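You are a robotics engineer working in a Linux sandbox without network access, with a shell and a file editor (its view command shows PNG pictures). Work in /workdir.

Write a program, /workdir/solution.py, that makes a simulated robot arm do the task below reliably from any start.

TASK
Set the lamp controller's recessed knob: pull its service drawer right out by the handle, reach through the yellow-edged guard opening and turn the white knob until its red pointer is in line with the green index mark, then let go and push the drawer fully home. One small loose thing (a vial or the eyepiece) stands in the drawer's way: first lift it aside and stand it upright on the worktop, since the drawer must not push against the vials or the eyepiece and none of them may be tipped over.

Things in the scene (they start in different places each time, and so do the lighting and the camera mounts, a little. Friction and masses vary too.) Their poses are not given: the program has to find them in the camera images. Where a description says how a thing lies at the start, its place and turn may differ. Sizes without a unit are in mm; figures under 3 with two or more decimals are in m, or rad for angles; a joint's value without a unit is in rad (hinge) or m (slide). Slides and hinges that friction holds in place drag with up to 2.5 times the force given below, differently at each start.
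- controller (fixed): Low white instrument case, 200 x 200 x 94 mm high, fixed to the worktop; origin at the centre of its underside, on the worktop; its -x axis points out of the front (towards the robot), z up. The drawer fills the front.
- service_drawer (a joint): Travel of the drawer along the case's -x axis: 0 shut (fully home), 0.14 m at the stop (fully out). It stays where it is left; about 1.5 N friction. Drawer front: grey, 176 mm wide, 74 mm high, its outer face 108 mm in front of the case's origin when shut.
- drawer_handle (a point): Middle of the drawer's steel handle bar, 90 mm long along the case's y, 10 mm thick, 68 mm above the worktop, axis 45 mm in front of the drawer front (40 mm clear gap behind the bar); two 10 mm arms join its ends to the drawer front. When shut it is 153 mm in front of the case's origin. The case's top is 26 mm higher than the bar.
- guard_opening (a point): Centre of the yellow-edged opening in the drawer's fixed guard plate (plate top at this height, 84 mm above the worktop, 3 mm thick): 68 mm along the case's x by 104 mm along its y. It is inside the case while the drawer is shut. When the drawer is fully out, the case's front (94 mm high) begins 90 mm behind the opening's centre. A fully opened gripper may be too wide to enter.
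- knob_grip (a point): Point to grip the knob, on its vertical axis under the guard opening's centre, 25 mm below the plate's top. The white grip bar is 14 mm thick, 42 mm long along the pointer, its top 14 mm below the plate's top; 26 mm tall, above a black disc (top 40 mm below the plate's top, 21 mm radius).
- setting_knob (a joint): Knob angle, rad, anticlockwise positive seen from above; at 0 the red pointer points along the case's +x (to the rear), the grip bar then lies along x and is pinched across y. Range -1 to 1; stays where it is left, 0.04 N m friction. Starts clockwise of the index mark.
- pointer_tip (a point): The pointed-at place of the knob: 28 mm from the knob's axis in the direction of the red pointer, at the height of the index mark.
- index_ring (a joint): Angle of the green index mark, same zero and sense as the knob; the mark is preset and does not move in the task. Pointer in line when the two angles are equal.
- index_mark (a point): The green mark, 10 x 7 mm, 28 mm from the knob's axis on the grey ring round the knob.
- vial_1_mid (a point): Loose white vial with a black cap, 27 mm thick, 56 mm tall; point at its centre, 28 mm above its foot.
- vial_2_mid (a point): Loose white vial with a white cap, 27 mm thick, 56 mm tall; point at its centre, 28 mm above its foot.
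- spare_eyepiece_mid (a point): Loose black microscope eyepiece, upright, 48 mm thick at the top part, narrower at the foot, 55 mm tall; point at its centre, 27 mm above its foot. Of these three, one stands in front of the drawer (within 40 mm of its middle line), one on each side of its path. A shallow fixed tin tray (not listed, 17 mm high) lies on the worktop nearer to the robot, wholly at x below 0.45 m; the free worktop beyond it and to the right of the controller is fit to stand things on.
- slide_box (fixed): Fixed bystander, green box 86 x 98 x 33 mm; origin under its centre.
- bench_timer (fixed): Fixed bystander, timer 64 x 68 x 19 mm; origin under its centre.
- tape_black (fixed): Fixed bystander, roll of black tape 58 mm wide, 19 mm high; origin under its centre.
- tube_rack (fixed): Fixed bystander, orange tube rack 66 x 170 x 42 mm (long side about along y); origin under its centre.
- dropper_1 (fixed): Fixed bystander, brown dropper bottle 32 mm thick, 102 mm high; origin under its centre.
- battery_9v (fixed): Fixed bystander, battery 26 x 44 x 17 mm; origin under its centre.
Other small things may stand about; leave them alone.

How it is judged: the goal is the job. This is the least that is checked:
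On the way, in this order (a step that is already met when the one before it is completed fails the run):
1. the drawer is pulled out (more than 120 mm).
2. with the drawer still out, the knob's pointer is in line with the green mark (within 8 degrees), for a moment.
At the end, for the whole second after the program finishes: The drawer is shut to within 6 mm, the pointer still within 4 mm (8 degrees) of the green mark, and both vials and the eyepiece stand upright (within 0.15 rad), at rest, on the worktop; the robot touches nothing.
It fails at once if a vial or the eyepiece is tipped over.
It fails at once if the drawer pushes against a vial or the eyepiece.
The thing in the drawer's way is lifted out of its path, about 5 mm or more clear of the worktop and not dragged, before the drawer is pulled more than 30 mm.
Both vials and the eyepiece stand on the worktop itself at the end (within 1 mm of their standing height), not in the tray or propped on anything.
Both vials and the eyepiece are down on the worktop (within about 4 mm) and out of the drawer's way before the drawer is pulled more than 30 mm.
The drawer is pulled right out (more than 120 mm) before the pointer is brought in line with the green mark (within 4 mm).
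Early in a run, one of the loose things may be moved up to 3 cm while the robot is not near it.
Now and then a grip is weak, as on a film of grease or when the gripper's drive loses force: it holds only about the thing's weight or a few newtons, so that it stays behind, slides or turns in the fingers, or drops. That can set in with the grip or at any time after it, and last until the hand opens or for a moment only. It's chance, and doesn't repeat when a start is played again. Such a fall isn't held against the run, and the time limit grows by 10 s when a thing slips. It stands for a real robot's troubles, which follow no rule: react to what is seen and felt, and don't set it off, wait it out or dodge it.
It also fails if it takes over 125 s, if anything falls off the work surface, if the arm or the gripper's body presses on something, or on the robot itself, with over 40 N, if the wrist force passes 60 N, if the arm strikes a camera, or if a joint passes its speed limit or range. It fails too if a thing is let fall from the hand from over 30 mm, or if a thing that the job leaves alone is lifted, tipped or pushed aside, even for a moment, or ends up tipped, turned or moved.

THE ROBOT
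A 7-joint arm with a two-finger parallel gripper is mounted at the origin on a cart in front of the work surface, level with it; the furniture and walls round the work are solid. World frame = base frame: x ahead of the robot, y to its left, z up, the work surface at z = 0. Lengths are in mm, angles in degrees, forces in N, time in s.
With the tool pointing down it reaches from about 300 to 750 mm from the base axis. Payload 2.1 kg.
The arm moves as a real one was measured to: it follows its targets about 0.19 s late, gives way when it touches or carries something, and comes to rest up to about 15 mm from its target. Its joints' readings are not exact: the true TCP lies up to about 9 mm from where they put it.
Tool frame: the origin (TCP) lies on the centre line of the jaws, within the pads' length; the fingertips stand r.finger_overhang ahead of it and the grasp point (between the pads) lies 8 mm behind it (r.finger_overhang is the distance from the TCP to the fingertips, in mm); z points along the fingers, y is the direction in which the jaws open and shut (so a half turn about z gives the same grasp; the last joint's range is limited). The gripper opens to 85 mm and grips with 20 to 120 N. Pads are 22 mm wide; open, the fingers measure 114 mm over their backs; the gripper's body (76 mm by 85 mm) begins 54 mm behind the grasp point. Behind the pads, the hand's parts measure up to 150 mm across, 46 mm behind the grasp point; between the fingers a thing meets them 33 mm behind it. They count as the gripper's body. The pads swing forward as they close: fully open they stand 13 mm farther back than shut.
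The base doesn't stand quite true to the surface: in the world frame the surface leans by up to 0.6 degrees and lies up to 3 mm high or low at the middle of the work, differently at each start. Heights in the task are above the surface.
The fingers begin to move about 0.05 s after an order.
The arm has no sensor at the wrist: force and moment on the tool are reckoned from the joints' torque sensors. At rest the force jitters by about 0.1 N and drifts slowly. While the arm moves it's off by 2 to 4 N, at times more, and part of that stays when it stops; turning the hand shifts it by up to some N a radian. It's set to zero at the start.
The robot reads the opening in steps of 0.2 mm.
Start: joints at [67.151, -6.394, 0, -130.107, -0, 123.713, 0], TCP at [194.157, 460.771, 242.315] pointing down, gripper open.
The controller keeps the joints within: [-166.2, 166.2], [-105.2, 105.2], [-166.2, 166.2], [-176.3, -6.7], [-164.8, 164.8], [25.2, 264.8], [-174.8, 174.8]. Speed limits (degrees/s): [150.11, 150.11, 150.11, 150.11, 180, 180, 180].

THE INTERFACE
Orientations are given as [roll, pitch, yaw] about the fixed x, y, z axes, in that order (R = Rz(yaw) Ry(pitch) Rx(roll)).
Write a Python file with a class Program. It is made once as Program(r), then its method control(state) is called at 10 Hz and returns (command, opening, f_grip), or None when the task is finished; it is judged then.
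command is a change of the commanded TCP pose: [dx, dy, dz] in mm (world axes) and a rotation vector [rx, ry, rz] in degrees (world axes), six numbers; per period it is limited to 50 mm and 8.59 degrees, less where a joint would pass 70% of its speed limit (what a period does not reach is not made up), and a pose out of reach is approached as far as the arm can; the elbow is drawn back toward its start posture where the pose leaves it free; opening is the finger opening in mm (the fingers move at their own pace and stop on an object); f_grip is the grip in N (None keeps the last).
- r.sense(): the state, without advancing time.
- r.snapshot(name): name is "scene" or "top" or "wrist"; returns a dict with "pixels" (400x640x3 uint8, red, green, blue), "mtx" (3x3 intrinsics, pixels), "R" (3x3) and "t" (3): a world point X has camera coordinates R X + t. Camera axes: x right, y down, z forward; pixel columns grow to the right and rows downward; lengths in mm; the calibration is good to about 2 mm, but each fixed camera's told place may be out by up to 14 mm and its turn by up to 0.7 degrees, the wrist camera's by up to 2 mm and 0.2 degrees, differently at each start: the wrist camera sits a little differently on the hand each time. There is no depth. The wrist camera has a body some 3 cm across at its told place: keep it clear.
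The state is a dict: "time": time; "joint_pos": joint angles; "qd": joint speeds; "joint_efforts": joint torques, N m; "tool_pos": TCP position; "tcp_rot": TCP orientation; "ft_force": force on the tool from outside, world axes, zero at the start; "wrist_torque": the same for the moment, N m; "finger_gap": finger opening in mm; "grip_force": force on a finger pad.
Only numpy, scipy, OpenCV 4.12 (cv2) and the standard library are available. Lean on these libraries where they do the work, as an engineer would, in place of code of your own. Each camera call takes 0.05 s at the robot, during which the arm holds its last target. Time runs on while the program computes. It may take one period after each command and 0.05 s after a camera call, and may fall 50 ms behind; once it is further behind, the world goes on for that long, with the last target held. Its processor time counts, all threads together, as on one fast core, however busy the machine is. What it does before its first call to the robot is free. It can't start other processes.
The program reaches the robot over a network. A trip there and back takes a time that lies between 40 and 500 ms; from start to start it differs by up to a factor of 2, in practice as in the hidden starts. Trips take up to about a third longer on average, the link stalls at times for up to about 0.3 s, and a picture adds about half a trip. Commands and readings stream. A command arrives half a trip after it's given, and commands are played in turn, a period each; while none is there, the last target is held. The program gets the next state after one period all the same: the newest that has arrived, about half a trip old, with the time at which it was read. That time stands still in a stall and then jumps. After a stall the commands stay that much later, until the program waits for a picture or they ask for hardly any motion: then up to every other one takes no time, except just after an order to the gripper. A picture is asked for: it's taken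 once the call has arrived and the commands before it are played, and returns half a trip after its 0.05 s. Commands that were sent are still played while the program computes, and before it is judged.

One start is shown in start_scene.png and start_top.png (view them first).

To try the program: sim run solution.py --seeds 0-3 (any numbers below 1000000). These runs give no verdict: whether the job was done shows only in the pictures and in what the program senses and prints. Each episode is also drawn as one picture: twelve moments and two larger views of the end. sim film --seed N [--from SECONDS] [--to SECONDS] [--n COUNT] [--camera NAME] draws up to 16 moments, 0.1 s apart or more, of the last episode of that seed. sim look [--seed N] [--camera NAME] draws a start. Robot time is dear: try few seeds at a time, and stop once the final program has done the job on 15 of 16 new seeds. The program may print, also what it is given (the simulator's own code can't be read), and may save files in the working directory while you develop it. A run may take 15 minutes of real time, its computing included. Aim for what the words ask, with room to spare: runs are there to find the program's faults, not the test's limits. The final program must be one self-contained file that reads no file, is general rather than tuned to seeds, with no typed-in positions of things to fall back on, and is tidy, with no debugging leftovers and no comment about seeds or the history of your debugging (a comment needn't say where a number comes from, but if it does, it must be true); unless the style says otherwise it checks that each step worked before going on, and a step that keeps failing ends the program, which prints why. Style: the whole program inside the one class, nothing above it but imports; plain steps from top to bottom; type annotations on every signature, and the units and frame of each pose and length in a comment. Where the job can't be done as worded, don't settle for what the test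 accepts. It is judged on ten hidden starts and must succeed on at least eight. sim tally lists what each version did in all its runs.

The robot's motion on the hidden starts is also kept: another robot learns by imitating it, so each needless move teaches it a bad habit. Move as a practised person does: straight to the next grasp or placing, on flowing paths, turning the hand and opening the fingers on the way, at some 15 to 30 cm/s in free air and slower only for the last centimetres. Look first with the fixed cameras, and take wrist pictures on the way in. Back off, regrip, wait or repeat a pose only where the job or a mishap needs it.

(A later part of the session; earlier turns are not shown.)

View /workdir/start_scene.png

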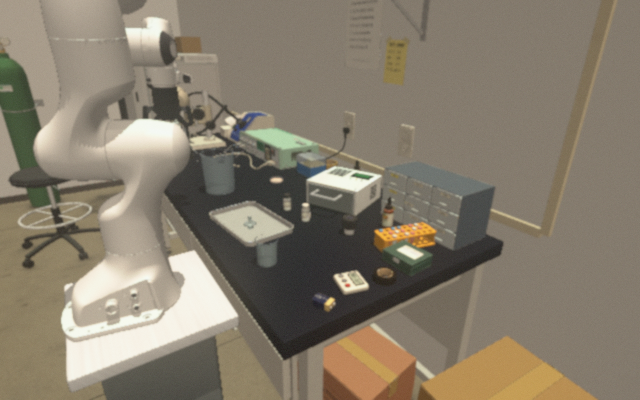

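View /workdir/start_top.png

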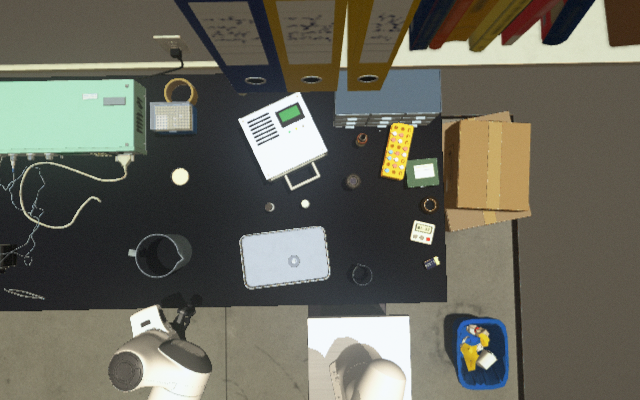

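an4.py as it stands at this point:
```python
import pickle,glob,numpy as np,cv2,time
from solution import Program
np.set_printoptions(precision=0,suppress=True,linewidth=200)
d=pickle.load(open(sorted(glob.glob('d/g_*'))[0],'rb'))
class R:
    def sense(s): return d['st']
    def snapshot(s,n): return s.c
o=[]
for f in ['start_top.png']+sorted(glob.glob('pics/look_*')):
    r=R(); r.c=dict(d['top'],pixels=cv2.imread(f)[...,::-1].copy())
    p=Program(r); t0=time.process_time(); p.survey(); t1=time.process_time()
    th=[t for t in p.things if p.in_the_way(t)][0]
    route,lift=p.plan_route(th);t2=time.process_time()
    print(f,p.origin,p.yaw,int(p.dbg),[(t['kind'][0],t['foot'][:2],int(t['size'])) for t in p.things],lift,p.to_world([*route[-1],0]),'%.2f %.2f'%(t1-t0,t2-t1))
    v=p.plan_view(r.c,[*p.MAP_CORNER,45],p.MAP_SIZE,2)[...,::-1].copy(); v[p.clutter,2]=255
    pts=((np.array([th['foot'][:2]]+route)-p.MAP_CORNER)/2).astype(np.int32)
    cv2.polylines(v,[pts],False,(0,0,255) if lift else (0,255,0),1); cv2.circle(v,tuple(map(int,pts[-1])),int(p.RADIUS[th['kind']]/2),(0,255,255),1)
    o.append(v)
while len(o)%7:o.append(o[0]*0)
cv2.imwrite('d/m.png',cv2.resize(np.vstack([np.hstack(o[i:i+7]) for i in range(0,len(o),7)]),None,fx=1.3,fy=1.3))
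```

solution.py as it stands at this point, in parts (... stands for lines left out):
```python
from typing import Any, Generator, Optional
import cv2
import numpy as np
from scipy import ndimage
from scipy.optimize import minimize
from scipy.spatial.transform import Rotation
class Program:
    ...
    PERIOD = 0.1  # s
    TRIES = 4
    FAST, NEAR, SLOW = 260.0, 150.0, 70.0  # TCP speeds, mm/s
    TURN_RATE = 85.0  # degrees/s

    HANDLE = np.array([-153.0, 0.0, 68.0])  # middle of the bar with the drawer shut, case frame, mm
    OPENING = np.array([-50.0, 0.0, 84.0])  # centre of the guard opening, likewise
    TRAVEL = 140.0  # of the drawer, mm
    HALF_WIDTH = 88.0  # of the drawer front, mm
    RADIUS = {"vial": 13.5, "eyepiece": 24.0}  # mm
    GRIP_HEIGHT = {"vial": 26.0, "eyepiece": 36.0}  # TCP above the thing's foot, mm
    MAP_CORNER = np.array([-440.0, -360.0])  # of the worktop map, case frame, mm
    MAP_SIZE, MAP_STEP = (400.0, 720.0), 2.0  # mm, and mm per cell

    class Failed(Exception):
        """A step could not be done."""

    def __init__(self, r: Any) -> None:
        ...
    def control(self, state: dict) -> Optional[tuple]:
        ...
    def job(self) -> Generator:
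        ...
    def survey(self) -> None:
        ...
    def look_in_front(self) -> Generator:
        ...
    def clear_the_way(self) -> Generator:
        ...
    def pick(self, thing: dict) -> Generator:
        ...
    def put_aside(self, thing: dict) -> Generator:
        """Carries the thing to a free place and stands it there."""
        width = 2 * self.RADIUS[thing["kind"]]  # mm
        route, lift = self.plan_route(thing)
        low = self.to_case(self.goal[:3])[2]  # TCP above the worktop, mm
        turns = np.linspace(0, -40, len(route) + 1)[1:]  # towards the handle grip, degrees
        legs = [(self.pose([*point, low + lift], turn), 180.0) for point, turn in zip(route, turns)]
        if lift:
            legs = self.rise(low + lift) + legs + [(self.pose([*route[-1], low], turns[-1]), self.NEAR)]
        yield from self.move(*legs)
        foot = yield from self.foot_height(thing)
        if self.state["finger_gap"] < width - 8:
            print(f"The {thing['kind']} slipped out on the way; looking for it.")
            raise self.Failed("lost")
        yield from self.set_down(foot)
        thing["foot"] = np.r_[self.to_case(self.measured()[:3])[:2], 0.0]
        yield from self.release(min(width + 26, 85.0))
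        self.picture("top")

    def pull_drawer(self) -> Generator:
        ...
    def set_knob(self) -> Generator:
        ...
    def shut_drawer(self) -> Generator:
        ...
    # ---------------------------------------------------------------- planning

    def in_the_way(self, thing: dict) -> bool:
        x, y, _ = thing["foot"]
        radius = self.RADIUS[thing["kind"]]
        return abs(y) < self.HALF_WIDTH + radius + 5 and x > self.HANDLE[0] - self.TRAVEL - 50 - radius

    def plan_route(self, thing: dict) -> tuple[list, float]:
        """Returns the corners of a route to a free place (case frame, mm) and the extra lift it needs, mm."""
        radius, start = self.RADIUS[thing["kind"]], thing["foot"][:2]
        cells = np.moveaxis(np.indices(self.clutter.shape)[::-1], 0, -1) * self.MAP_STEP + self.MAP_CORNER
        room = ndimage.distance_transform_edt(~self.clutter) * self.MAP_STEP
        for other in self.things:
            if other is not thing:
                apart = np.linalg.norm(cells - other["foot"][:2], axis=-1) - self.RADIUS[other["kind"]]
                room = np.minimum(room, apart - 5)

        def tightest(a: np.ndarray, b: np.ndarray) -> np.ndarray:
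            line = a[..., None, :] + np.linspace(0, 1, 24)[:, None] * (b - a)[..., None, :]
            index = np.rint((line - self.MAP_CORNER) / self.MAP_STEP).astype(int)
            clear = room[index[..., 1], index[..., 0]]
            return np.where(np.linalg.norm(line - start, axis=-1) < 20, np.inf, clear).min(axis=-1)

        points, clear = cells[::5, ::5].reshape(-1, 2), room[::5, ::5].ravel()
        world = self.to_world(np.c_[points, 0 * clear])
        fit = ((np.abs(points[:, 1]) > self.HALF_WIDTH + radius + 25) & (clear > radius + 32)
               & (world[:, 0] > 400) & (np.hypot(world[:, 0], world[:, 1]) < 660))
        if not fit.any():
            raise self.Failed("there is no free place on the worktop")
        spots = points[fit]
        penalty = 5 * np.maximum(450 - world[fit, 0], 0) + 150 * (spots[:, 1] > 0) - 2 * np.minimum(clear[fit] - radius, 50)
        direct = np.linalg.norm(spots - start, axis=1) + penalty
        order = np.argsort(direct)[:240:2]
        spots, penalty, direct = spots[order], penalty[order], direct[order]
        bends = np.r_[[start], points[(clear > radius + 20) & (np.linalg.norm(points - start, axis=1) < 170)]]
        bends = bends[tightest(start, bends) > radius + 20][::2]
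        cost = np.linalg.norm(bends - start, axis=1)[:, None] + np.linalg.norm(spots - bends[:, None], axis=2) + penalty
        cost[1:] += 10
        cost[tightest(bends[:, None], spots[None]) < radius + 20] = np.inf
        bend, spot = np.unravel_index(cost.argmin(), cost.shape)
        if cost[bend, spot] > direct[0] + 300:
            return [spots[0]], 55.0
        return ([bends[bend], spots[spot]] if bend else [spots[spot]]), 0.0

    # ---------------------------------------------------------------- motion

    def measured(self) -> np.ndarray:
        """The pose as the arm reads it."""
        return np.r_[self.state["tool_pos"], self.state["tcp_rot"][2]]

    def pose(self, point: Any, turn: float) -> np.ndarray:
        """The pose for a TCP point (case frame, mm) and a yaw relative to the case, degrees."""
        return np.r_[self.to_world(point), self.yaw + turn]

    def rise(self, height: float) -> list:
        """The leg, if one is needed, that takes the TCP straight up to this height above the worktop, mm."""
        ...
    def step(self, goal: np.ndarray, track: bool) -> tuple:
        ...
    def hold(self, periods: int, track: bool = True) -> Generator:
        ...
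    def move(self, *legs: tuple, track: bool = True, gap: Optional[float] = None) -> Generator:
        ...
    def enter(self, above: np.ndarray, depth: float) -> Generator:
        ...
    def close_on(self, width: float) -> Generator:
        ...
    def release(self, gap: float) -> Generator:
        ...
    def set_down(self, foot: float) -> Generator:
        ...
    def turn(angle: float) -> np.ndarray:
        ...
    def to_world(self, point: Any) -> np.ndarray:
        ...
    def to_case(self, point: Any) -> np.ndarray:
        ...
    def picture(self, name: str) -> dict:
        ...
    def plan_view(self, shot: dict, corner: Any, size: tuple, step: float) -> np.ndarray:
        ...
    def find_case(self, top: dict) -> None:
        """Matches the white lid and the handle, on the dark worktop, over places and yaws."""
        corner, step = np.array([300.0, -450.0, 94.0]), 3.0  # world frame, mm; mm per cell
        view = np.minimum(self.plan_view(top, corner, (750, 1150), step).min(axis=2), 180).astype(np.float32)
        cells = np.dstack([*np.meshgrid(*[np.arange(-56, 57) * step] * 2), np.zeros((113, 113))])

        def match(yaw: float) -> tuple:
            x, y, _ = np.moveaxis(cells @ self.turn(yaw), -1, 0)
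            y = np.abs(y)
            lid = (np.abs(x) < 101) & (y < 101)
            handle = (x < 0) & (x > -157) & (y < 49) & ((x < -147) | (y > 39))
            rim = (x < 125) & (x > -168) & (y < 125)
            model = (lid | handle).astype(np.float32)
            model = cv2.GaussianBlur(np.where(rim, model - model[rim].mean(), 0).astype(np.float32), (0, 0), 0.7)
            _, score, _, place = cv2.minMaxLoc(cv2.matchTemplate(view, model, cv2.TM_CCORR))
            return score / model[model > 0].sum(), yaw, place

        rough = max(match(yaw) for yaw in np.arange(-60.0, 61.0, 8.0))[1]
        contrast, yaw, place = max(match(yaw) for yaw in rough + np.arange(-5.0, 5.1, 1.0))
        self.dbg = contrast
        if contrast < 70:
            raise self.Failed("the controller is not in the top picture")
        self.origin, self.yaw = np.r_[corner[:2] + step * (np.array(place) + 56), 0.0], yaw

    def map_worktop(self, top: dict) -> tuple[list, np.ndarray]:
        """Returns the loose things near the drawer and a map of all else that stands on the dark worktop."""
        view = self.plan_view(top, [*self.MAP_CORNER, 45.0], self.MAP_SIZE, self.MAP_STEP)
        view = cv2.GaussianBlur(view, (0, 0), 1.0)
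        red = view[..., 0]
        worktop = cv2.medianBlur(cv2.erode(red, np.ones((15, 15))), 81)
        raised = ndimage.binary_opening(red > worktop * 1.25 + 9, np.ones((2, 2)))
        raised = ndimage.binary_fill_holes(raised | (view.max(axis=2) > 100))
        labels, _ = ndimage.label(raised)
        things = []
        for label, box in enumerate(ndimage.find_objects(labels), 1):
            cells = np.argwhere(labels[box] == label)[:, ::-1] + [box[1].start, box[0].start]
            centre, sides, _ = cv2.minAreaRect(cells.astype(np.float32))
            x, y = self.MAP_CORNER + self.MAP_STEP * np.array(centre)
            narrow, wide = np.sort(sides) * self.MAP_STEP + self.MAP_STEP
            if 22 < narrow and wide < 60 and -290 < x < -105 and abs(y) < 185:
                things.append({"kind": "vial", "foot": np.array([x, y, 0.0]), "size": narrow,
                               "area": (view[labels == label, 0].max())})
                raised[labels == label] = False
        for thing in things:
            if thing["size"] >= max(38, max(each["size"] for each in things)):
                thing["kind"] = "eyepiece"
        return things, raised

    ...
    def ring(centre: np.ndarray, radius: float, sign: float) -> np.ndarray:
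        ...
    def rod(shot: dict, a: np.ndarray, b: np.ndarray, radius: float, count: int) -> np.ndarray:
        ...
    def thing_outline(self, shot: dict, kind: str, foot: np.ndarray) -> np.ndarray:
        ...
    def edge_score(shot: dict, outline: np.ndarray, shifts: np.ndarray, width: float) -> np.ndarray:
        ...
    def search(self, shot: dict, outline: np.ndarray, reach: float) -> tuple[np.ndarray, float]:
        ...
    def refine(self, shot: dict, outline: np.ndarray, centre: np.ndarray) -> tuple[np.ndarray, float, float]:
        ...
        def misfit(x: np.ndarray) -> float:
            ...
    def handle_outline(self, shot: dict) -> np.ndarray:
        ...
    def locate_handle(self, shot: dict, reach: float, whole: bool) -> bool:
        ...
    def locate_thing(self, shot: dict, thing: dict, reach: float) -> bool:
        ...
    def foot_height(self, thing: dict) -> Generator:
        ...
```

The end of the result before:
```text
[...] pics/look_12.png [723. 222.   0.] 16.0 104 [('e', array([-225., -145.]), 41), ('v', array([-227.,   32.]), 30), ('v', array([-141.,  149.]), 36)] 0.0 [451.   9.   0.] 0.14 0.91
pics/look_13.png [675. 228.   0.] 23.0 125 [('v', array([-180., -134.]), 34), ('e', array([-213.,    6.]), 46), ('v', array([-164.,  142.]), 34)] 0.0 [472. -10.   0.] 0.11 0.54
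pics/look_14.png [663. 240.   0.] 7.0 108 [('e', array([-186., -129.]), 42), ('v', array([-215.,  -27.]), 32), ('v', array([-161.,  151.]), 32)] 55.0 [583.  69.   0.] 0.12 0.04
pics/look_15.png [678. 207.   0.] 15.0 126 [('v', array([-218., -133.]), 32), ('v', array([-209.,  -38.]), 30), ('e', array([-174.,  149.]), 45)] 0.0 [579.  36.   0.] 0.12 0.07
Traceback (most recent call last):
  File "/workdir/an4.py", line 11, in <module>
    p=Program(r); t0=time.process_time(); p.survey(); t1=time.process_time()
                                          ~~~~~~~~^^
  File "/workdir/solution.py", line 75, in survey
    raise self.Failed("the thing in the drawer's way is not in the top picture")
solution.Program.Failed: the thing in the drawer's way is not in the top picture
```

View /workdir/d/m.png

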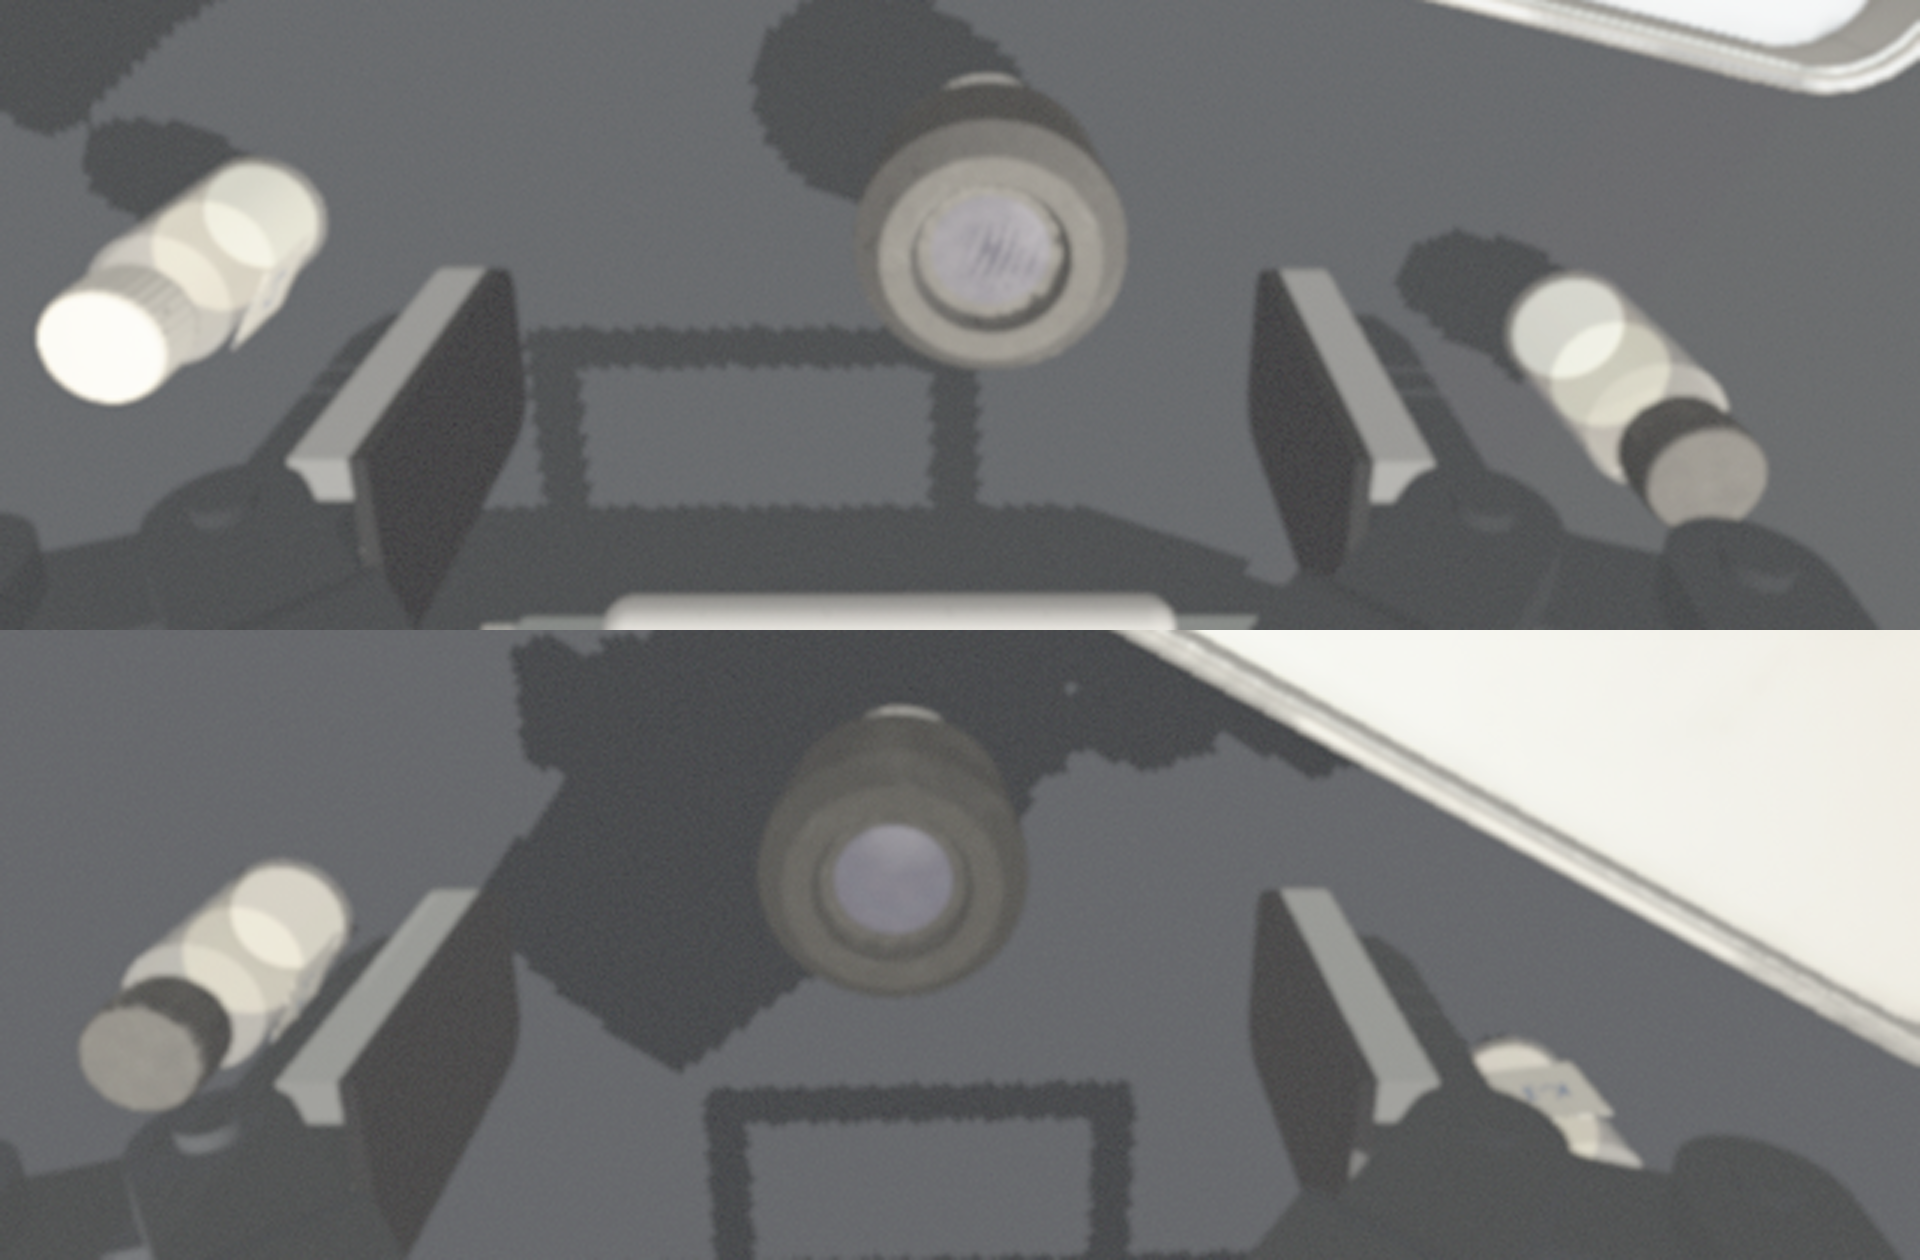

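```bash
cd /workdir; python3 - <<'E'
s=open('an4.py').read()
s=s.replace("p.survey(); t1","\n    try: p.survey()\n    except Exception as e: print(e); p.things.append(dict(kind='vial',foot=np.array([-210,0,0.]),size=0))\n    t1")
open('an4.py','w').write(s)
E
OMP_NUM_THREADS=1 OPENBLAS_NUM_THREADS=1 python3 an4.py
```

View /workdir/d/m.png

```text
start_top.png [690. 216.   0.] 24.0 112 [('e', array([-206., -133.]), 42), ('v', array([-207.,   28.]), 30), ('v', array([-171.,  128.]), 31)] 0.0 [469. -25.   0.] 0.13 0.23
pics/look_1.png [669. 264.   0.] 21.0 132 [('v', array([-195., -132.]), 33), ('e', array([-207.,   20.]), 46), ('v', array([-168.,  142.]), 33)] 55.0 [448.  29.   0.] 0.12 0.01
pics/look_10.png [651. 276.   0.] 15.0 132 [('v', array([-183., -144.]), 32), ('v', array([-227.,   37.]), 38), ('e', array([-137.,  150.]), 44)] 55.0 [451.  57.   0.] 0.11 0.01
pics/look_11.png [690. 249.   0.] 3.0 127 [('v', array([-224., -141.]), 33), ('v', array([-219.,  -20.]), 32), ('e', array([-137.,  151.]), 44)] 0.0 [547. 111.   0.] 0.12 0.66
pics/look_12.png [723. 222.   0.] 16.0 104 [('e', array([-225., -145.]), 41), ('v', array([-227.,   32.]), 30), ('v', array([-141.,  149.]), 36)] 0.0 [451.   9.   0.] 0.11 1.00
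pics/look_13.png [675. 228.   0.] 23.0 125 [('v', array([-180., -134.]), 34), ('e', array([-213.,    6.]), 46), ('v', array([-164.,  142.]), 34)] 0.0 [472. -10.   0.] 0.12 0.23
pics/look_14.png [663. 240.   0.] 7.0 108 [('e', array([-186., -129.]), 42), ('v', array([-215.,  -27.]), 32), ('v', array([-161.,  151.]), 32)] 55.0 [583.  69.   0.] 0.13 0.03
pics/look_15.png [678. 207.   0.] 15.0 126 [('v', array([-218., -133.]), 32), ('v', array([-209.,  -38.]), 30), ('e', array([-174.,  149.]), 45)] 0.0 [579.  36.   0.] 0.13 0.07
the thing in the drawer's way is not in the top picture
pics/look_16.png [678. 276.   0.] -58.0 109 [('e', array([-132., -146.]), 42), ('v', array([-210.,    0.]), 0)] 0.0 [451. 394.   0.] 0.10 0.02
pics/look_17.png [675. 291.   0.] 17.0 124 [('v', array([-156., -127.]), 31), ('v', array([-200.,    6.]), 34), ('e', array([-157.,  133.]), 44)] 0.0 [483.  97.   0.] 0.11 0.71
pics/look_18.png [690. 246.   0.] 4.0 106 [('v', array([-198., -132.]), 30), ('v', array([-220.,   19.]), 30), ('e', array([-164.,  154.]), 41)] 0.0 [570.  97.   0.] 0.11 0.23
the thing in the drawer's way is not in the top picture
pics/look_19.png [669. 267.   0.] -58.0 117 [('v', array([-136., -149.]), 32), ('v', array([-210.,    0.]), 0)] 0.0 [447. 376.   0.] 0.13 0.04
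pics/look_2.png [654. 261.   0.] 36.0 130 [('v', array([-199., -132.]), 32), ('e', array([-226.,   -2.]), 46), ('v', array([-148.,  130.]), 34)] 0.0 [502. -23.   0.] 0.10 0.03
pics/look_3.png [648. 252.   0.] 20.0 124 [('v', array([-198., -131.]), 33), ('v', array([-215.,   -8.]), 32), ('e', array([-142.,  148.]), 46)] 0.0 [452.  -0.   0.] 0.13 0.05
pics/look_4.png [678. 252.   0.] 14.0 124 [('e', array([-196., -124.]), 44), ('v', array([-226.,   -5.]), 32), ('v', array([-175.,  151.]), 33)] 0.0 [450.  51.   0.] 0.10 0.03
pics/look_5.png [693. 249.   0.] 21.0 118 [('v', array([-233., -125.]), 32), ('e', array([-198.,   13.]), 42), ('v', array([-151.,  129.]), 32)] 0.0 [603.  65.   0.] 0.11 0.03
pics/look_6.png [690. 300.   0.] 15.0 123 [('v', array([-217., -137.]), 32), ('e', array([-222.,   37.]), 45), ('v', array([-143.,  145.]), 36)] 0.0 [613. 124.   0.] 0.13 0.03
the thing in the drawer's way is not in the top picture
pics/look_7.png [663. 366.   0.] -58.0 114 [('v', array([-139., -175.]), 33), ('v', array([-210.,    0.]), 0)] 55.0 [447. 467.   0.] 0.48 0.01
pics/look_8.png [693. 228.   0.] 35.0 135 [('e', array([-230., -132.]), 44), ('v', array([-207.,   33.]), 32), ('v', array([-178.,  136.]), 34)] 0.0 [505. -62.   0.] 0.10 0.30
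pics/look_9.png [675. 219.   0.] 13.0 109 [('v', array([-182., -130.]), 32), ('e', array([-211.,  -27.]), 40), ('v', array([-159.,  147.]), 32)] 0.0 [453.  24.   0.] 0.12 0.02
```

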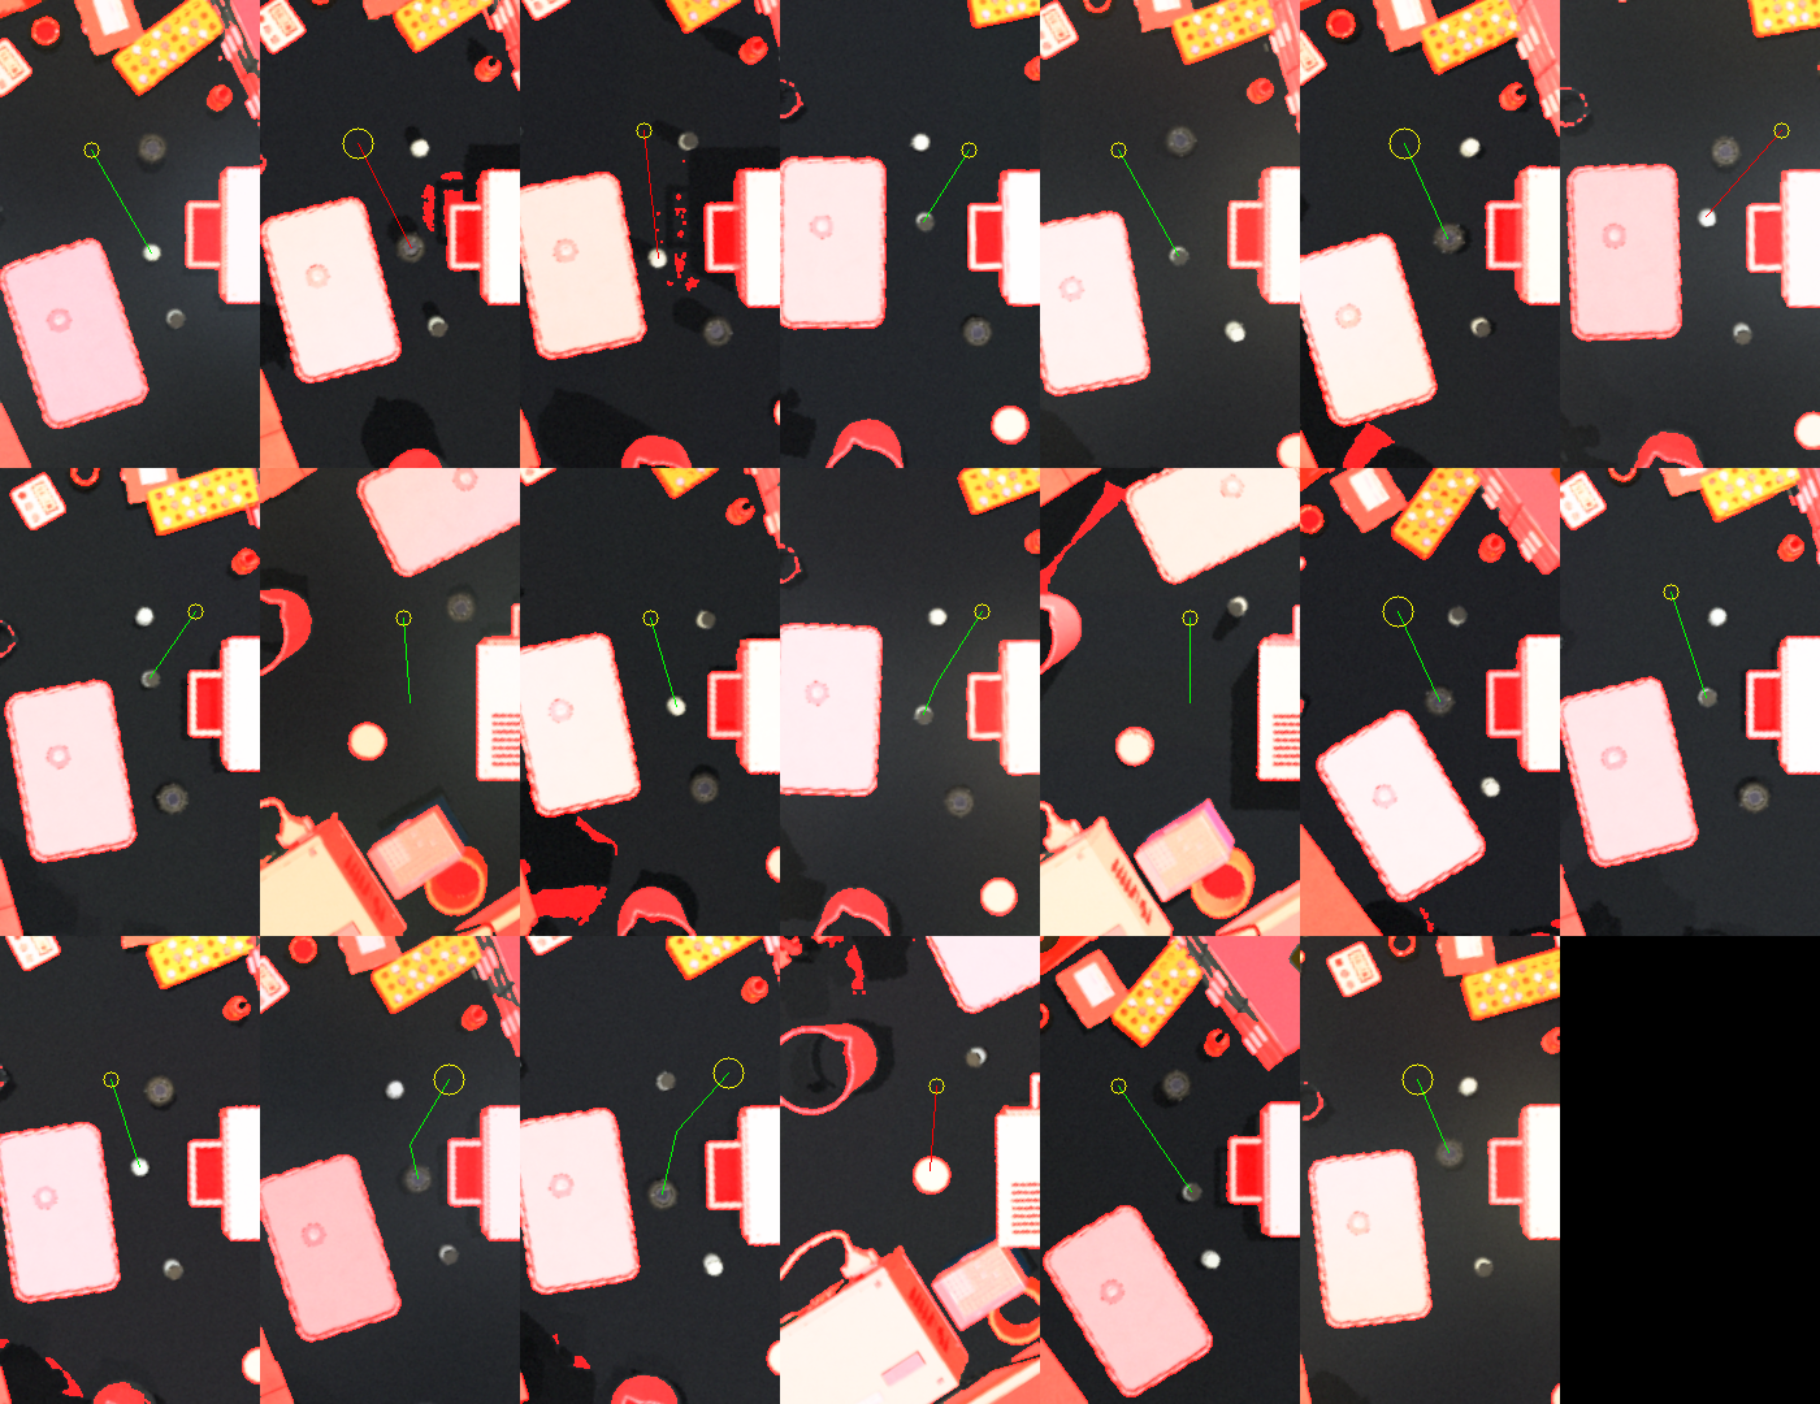

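```bash
cd /workdir; python3 - <<'E'
s=open('solution.py').read()
s=s.replace('''        rough = max(match(yaw) for yaw in np.arange(-60.0, 61.0, 8.0))[1]
        contrast, yaw, place = max(match(yaw) for yaw in rough + np.arange(-5.0, 5.1, 1.0))
''','''        rough = max(match(yaw) for yaw in np.arange(-42.0, 45.0, 6.0))[1]
        square = max(match(yaw) for yaw in rough + np.arange(-4.0, 4.1))[1]
        contrast, yaw, place = max(match(square + quarter) for quarter in (-90.0, 0.0, 90.0))
''')
s=s.replace('''        worktop = cv2.medianBlur(cv2.erode(red, np.ones((15, 15))), 81)
        raised = ndimage.binary_opening(red > worktop * 1.25 + 9, np.ones((2, 2)))
''','''        usual = np.median(red[red < 90])
        worktop = np.maximum(cv2.medianBlur(np.where(red < 1.7 * usual, red, usual).astype(np.uint8), 61), usual)
        raised = ndimage.binary_opening(red > worktop * 1.2 + 6, np.ones((2, 2)))
''')
s=s.replace('''"size": narrow,
                               "area": (view[labels == label, 0].max())})''','''"size": narrow})''')
a=s.index("    def plan_route"); b=s.index("    # ---------------------------------------------------------------- motion")
s=s[:a]+'''    def plan_route(self, thing: dict) -> tuple[list, float]:
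        """Returns the corners of a route to a free place (case frame, mm) and the extra lift it needs, mm.

        A low route round the other things is preferred, so that a thing which slips has not far to fall.
        """
        radius, start = self.RADIUS[thing["kind"]], thing["foot"][:2]
        cells = np.dstack(np.indices(self.clutter.shape)[::-1]) * self.MAP_STEP + self.MAP_CORNER
        world = self.to_world(np.dstack([cells, np.zeros(self.clutter.shape)]))
        handle = (np.abs(cells[..., 0] + 135) < 40) & (np.abs(cells[..., 1]) < 65)
        tray = world[..., 0] < self.TRAY_END
        # Room round the carried thing, mm: the tray passes under it, and tall clutter reaches the hand's body.
        room = np.min([ndimage.distance_transform_edt(~(self.clutter & part)) * self.MAP_STEP + extra
                       for part, extra in ((tray, 12), (handle, 0), (~tray & ~handle, -35))]
                      + [np.linalg.norm(cells - other["foot"][:2], axis=-1) - self.RADIUS[other["kind"]] - 4
                         for other in self.things if other is not thing], axis=0) - radius

        def passable(a: np.ndarray, b: np.ndarray) -> np.ndarray:
            line = a[..., None, :] + np.linspace(0, 1, 16)[:, None] * (b - a)[..., None, :]
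            index = np.rint((line - self.MAP_CORNER) / self.MAP_STEP).astype(int)
            at_start = np.abs(line - start).max(axis=-1) < 15
            return (at_start | (room[index[..., 1], index[..., 0]] > 16)).all(axis=-1)

        cells, world, clear = cells[::5, ::5], world[::5, ::5], room[::5, ::5]
        fit = ((np.abs(cells[..., 1]) > self.HALF_WIDTH + radius + 25) & (clear > 40)
               & (world[..., 0] > 400) & (np.hypot(world[..., 0], world[..., 1]) < 660))
        if not fit.any():
            raise self.Failed("there is no free place on the worktop")
        spots = cells[fit]
        penalty = (4 * np.maximum(self.TRAY_END + radius - world[fit][:, 0], 0) + 150 * (spots[:, 1] > 0)
                   - 2 * np.minimum(clear[fit], 55))
        direct = np.linalg.norm(spots - start, axis=1) + penalty
        order = np.argsort(direct)[:150]
        spots, penalty, direct = spots[order], penalty[order], direct[order]
        bends = cells[:, ::2][np.linalg.norm(cells[:, ::2] - start, axis=-1) < 170][::2]
        bends = np.r_[[start], bends[passable(start, bends)]]
        cost = np.linalg.norm(bends - start, axis=1)[:, None] + np.linalg.norm(spots - bends[:, None], axis=2) + penalty
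        cost[1:] += 15
        cost[~passable(bends[:, None], spots[None])] = np.inf
        bend, spot = np.unravel_index(cost.argmin(), cost.shape)
        if cost[bend, spot] > direct[0] + 300:
            return [spots[0]], 60.0
        return ([bends[bend], spots[spot]] if bend else [spots[spot]]), 0.0

'''+s[b:]
s=s.replace('''    MAP_CORNER =''','''    TRAY_END = 450.0  # world x beyond which the tray does not reach, mm
    MAP_CORNER =''',1)
s=s.replace('''        turns = np.linspace(0, -40, len(route) + 1)[1:]  # towards the handle grip, degrees
        legs = [(self.pose([*point, low + lift], turn), 180.0) for point, turn in zip(route, turns)]''','''        legs = [(self.pose([*point, low + lift], 0), 180.0) for point in route]''').replace("turns[-1]","0")
open('solution.py','w').write(s)
E
cat > tail.py <<'E'


Base = Program
import pickle as _pk, time as _tm, sys as _sys
class Program(Base):
    def __init__(s, r):
        s.L=[]; s.P=[]; np.set_printoptions(precision=1,suppress=True,linewidth=200); s.last=None
        super().__init__(r)
    def note(s,*a): print('%5.1f'%s.state['time'],*a)
    def picture(s,name):
        c=super().picture(name)
        s.P.append(dict({k:c[k] for k in ('pixels','R','t','mtx')},name=name,st=s.state,origin=s.origin.copy(),yaw=s.yaw,travel=s.travel,things=[dict(t) for t in s.things],by=_sys._getframe(1).f_code.co_name,goal=s.goal.copy()))
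        return c
    def search(s,*a,**k):
        o=super().search(*a,**k); s.note('search',_sys._getframe(1).f_code.co_name,o[0]@s.turn(s.yaw),'%.2f'%o[1]); return o
    def refine(s,*a):
        o=super().refine(*a); s.note('refine',o[0]@s.turn(s.yaw),'%.1f %.2f'%o[1:]); return o
    def foot_height(s,*a):
        o=yield from super().foot_height(*a); s.note('foot',o,getattr(s,'dbg',None)); return o
    def close_on(s,w):
        o=yield from super().close_on(w); s.note('closed',o,s.state['finger_gap'],s.state['grip_force'],(s.measured()-s.goal)[:3]@s.turn(s.yaw),s.state['ft_force']@s.turn(s.yaw)); return o
    def control(s,st):
        try: o=super().control(st)
        except Exception:
            import traceback; print(traceback.format_exc()); o=None
        g=s.steps; names=[]
        while g is not None and hasattr(g,'gi_code'):
            names.append(g.gi_code.co_name); g=g.gi_yieldfrom
        s.L.append(dict(st,goal=s.goal.copy(),bias=s.bias.copy(),gap=s.gap,ph='/'.join(names[1:]),yaw=s.yaw,origin=s.origin.copy()))
        if o is None:
            fn='d/r_%d.pkl'%(_tm.time()*10%1e7); _pk.dump((s.L,s.P),open(fn,'wb')); print(fn,'travel %.1f'%s.travel)
        return o
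E
cat > go.sh <<'E'
cat solution.py tail.py > dev.py; sim run dev.py --seeds $1
E
cat > show.py <<'E'
import pickle,sys,numpy as np,cv2
from scipy.spatial.transform import Rotation as Ro
np.set_printoptions(precision=1,suppress=True,linewidth=220)
L,P=pickle.load(open(sys.argv[1],'rb'))
if len(sys.argv)>2:
  for l in L:
    if float(sys.argv[2])<=l['time']<=float(sys.argv[3]):
        R=Ro.from_euler('z',l['yaw'],True).as_matrix()
        print('%.2f'%l['time'],l['ph'][-28:],np.r_[(l['goal'][:3]-l['origin'])@R,l['goal'][3]-l['yaw']],np.r_[(l['tool_pos']-l['goal'][:3])@R,l['tcp_rot'][2]-l['goal'][3]],'b',np.r_[l['bias'][:3]@R,l['bias'][3]],'F',l['ft_force']@R,'%.2f %.1f %.0f'%(l['wrist_torque'][2],l['finger_gap'],l['grip_force']))
ims=[p['pixels'][...,::-1].copy() for p in P]
for i,p in zip(ims,P): cv2.putText(i,'%s %.1f'%(p['by'],p['st']['time']),(5,20),0,.6,(0,255,255),1)
while len(ims)%3: ims.append(ims[0]*0)
cv2.imwrite('d/w.png',np.vstack([np.hstack(ims[i:i+3]) for i in range(0,len(ims),3)]))
E
OMP_NUM_THREADS=1 OPENBLAS_NUM_THREADS=1 python3 an4.py | cut -c1-250; bash go.sh 4
```

View /workdir/d/m.png

```text
start_top.png [690. 216.   0.] 24.0 112 [('e', array([-206., -133.]), 42), ('v', array([-207.,   27.]), 32), ('v', array([-171.,  129.]), 32)] 0.0 [469. -25.   0.] 0.13 0.06
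pics/look_1.png [669. 264.   0.] 21.0 132 [('v', array([-195., -132.]), 33), ('e', array([-209.,   20.]), 44), ('v', array([-168.,  141.]), 34)] 0.0 [472.  -4.   0.] 0.12 0.04
pics/look_10.png [651. 276.   0.] 15.0 132 [('v', array([-182., -143.]), 32), ('v', array([-229.,   37.]), 36), ('e', array([-136.,  150.]), 46)] 0.0 [471.  21.   0.] 0.12 0.06
pics/look_11.png [690. 249.   0.] 3.0 127 [('v', array([-224., -141.]), 33), ('v', array([-218.,  -20.]), 32), ('e', array([-136.,  151.]), 44)] 0.0 [550.  51.   0.] 0.12 0.06
pics/look_12.png [723. 222.   0.] 16.0 104 [('e', array([-224., -145.]), 43), ('v', array([-227.,   31.]), 32), ('v', array([-141.,  149.]), 36)] 0.0 [461.  12.   0.] 0.12 0.08
pics/look_13.png [675. 228.   0.] 23.0 125 [('v', array([-179., -134.]), 34), ('e', array([-213.,    5.]), 48), ('v', array([-164.,  142.]), 34)] 0.0 [481.  -6.   0.] 0.12 0.07
pics/look_14.png [663. 240.   0.] 7.0 108 [('e', array([-185., -129.]), 44), ('v', array([-215.,  -26.]), 32), ('v', array([-161.,  152.]), 32)] 0.0 [471.  -5.   0.] 0.12 0.05
pics/look_15.png [678. 207.   0.] 15.0 126 [('v', array([-218., -133.]), 32), ('v', array([-209.,  -38.]), 30), ('e', array([-174.,  149.]), 46)] 0.0 [466. -46.   0.] 0.12 0.06
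pics/look_16.png [678. 276.   0.] 32.0 112 [('v', array([-229., -127.]), 32), ('v', array([-225.,   -9.]), 32), ('e', array([-146.,  132.]), 42)] 0.0 [476.  -4.   0.] 0.13 0.07
pics/look_17.png [675. 291.   0.] 17.0 124 [('v', array([-156., -127.]), 32), ('v', array([-200.,    6.]), 33), ('e', array([-157.,  133.]), 44)] 0.0 [474.  94.   0.] 0.13 0.06
pics/look_18.png [687. 246.   0.] 94.0 106 [('v', array([-247.,   40.]), 37)] 60.0 [465. -20.   0.] 0.14 0.03
pics/look_19.png [672. 267.   0.] 32.0 122 [('v', array([-206., -147.]), 34), ('e', array([-217.,  -34.]), 44), ('v', array([-152.,  138.]), 34)] 0.0 [449. -37.   0.] 0.14 0.06
pics/look_2.png [654. 261.   0.] 36.0 130 [('v', array([-199., -132.]), 32), ('e', array([-226.,   -2.]), 46), ('v', array([-148.,  129.]), 34)] 0.0 [477. -40.   0.] 0.14 0.05
pics/look_3.png [648. 252.   0.] 20.0 124 [('v', array([-198., -131.]), 33), ('v', array([-215.,   -8.]), 32), ('e', array([-142.,  148.]), 46)] 0.0 [462.   3.   0.] 0.13 0.07
pics/look_4.png [678. 252.   0.] 14.0 124 [('e', array([-196., -123.]), 44), ('v', array([-225.,   -5.]), 33), ('v', array([-175.,  151.]), 34)] 0.0 [462.   2.   0.] 0.14 0.06
pics/look_5.png [693. 249.   0.] 21.0 118 [('v', array([-233., -125.]), 32), ('e', array([-198.,   13.]), 42), ('v', array([-151.,  129.]), 32)] 0.0 [465. -21.   0.] 0.13 0.05
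pics/look_6.png [690. 300.   0.] 15.0 123 [('v', array([-217., -138.]), 32), ('e', array([-221.,   38.]), 46), ('v', array([-143.,  145.]), 36)] 0.0 [464.  22.   0.] 0.14 0.05
pics/look_7.png [663. 366.   0.] 32.0 119 [('v', array([-219., -144.]), 34), ('e', array([-201.,   -5.]), 44), ('v', array([-174.,  140.]), 33)] 0.0 [474.  83.   0.] 0.13 0.05
pics/look_8.png [693. 228.   0.] 35.0 135 [('e', array([-231., -131.]), 44), ('v', array([-207.,   33.]), 32), ('v', array([-178.,  136.]), 34)] 0.0 [473. -85.   0.] 0.13 0.07
pics/look_9.png [675. 219.   0.] 13.0 109 [('v', array([-182., -130.]), 31), ('e', array([-210.,  -28.]), 41), ('v', array([-159.,  147.]), 32)] 0.0 [460.  -5.   0.] 0.13 0.05
seed 4: ran (42.79 s)
  peaks (forces smoothed over 0.04 s; joint_speed as a share of its limit): {'wrist_N': 3.85, 'joint_speed': 0.14}
  printed:
      2.9 search locate_handle [ 16.2 -15.7   0. ] 2.47
      2.9 refine [-2.2  0.   3.8] 1.2 2.56
      2.9 search locate_thing [-2.3 -0.4  0. ] 2.35
      2.9 search locate_thing [-3.4  1.2  0. ] 2.12
      2.9 search locate_thing [-4.  -2.8  0. ] 1.31
      4.6 search locate_thing [-2.5  1.3  0. ] 1.82
      6.4 closed True 25.668 29.676397677976638 [-1.7 -0.2  1.4] [0.8 0.9 2.1]
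      7.8 foot 5.0 1.5096756
    The vial did not come along; gripping again.
      9.9 search locate_thing [-1.5  0.6  0. ] 1.69
     12.9 closed True 25.668 29.498749187914655 [3.1 0.7 0.8] [ 1.4  2.3 -0.1]
     14.2 foot 5.0 2.0632384
    The vial did not come along; gripping again.
     16.3 search locate_thing [-7.7 -3.6  0. ] 1.72
     19.3 closed True 25.668 29.465148175950162 [2.7 0.5 0.9] [ 1.1  1.7 -0.5]
     20.6 foot 5.0 2.076566
    The vial did not come along; gripping again.
     22.7 search locate_thing [-6.7  1.6  0. ] 1.79
     25.6 closed True 25.461 30.241962937870994 [ 2.7 -0.   1. ] [ 1.7  1.6 -0. ]
     27.0 foot 8.0 1.935372
    The vial did not come along; gripping again.
     29.0 search locate_thing [-6.3  0.2  0. ] 1.78
     32.1 closed True 25.461 29.85579356434755 [ 3.3 -0.7  0.8] [-1.1  1.3 -0.7]
     33.5 foot 10.0 1.8547405
    The vial did not come along; gripping again.
     35.7 search locate_thing [-7.  -1.7  0. ] 1.78
     38.8 closed True 25.461 29.53655366494786 [ 3.5 -0.6  0.5] [ 0.8  1.8 -0.5]
     40.1 foot 8.0 1.8369068
    The vial did not come along; gripping again.
    Stopped: the drawer's way could not be cleared
    d/r_2188349.pkl travel 0.0
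seed 4 drawn, picture: /workdir/pics/film_5_4.png
1 run
```

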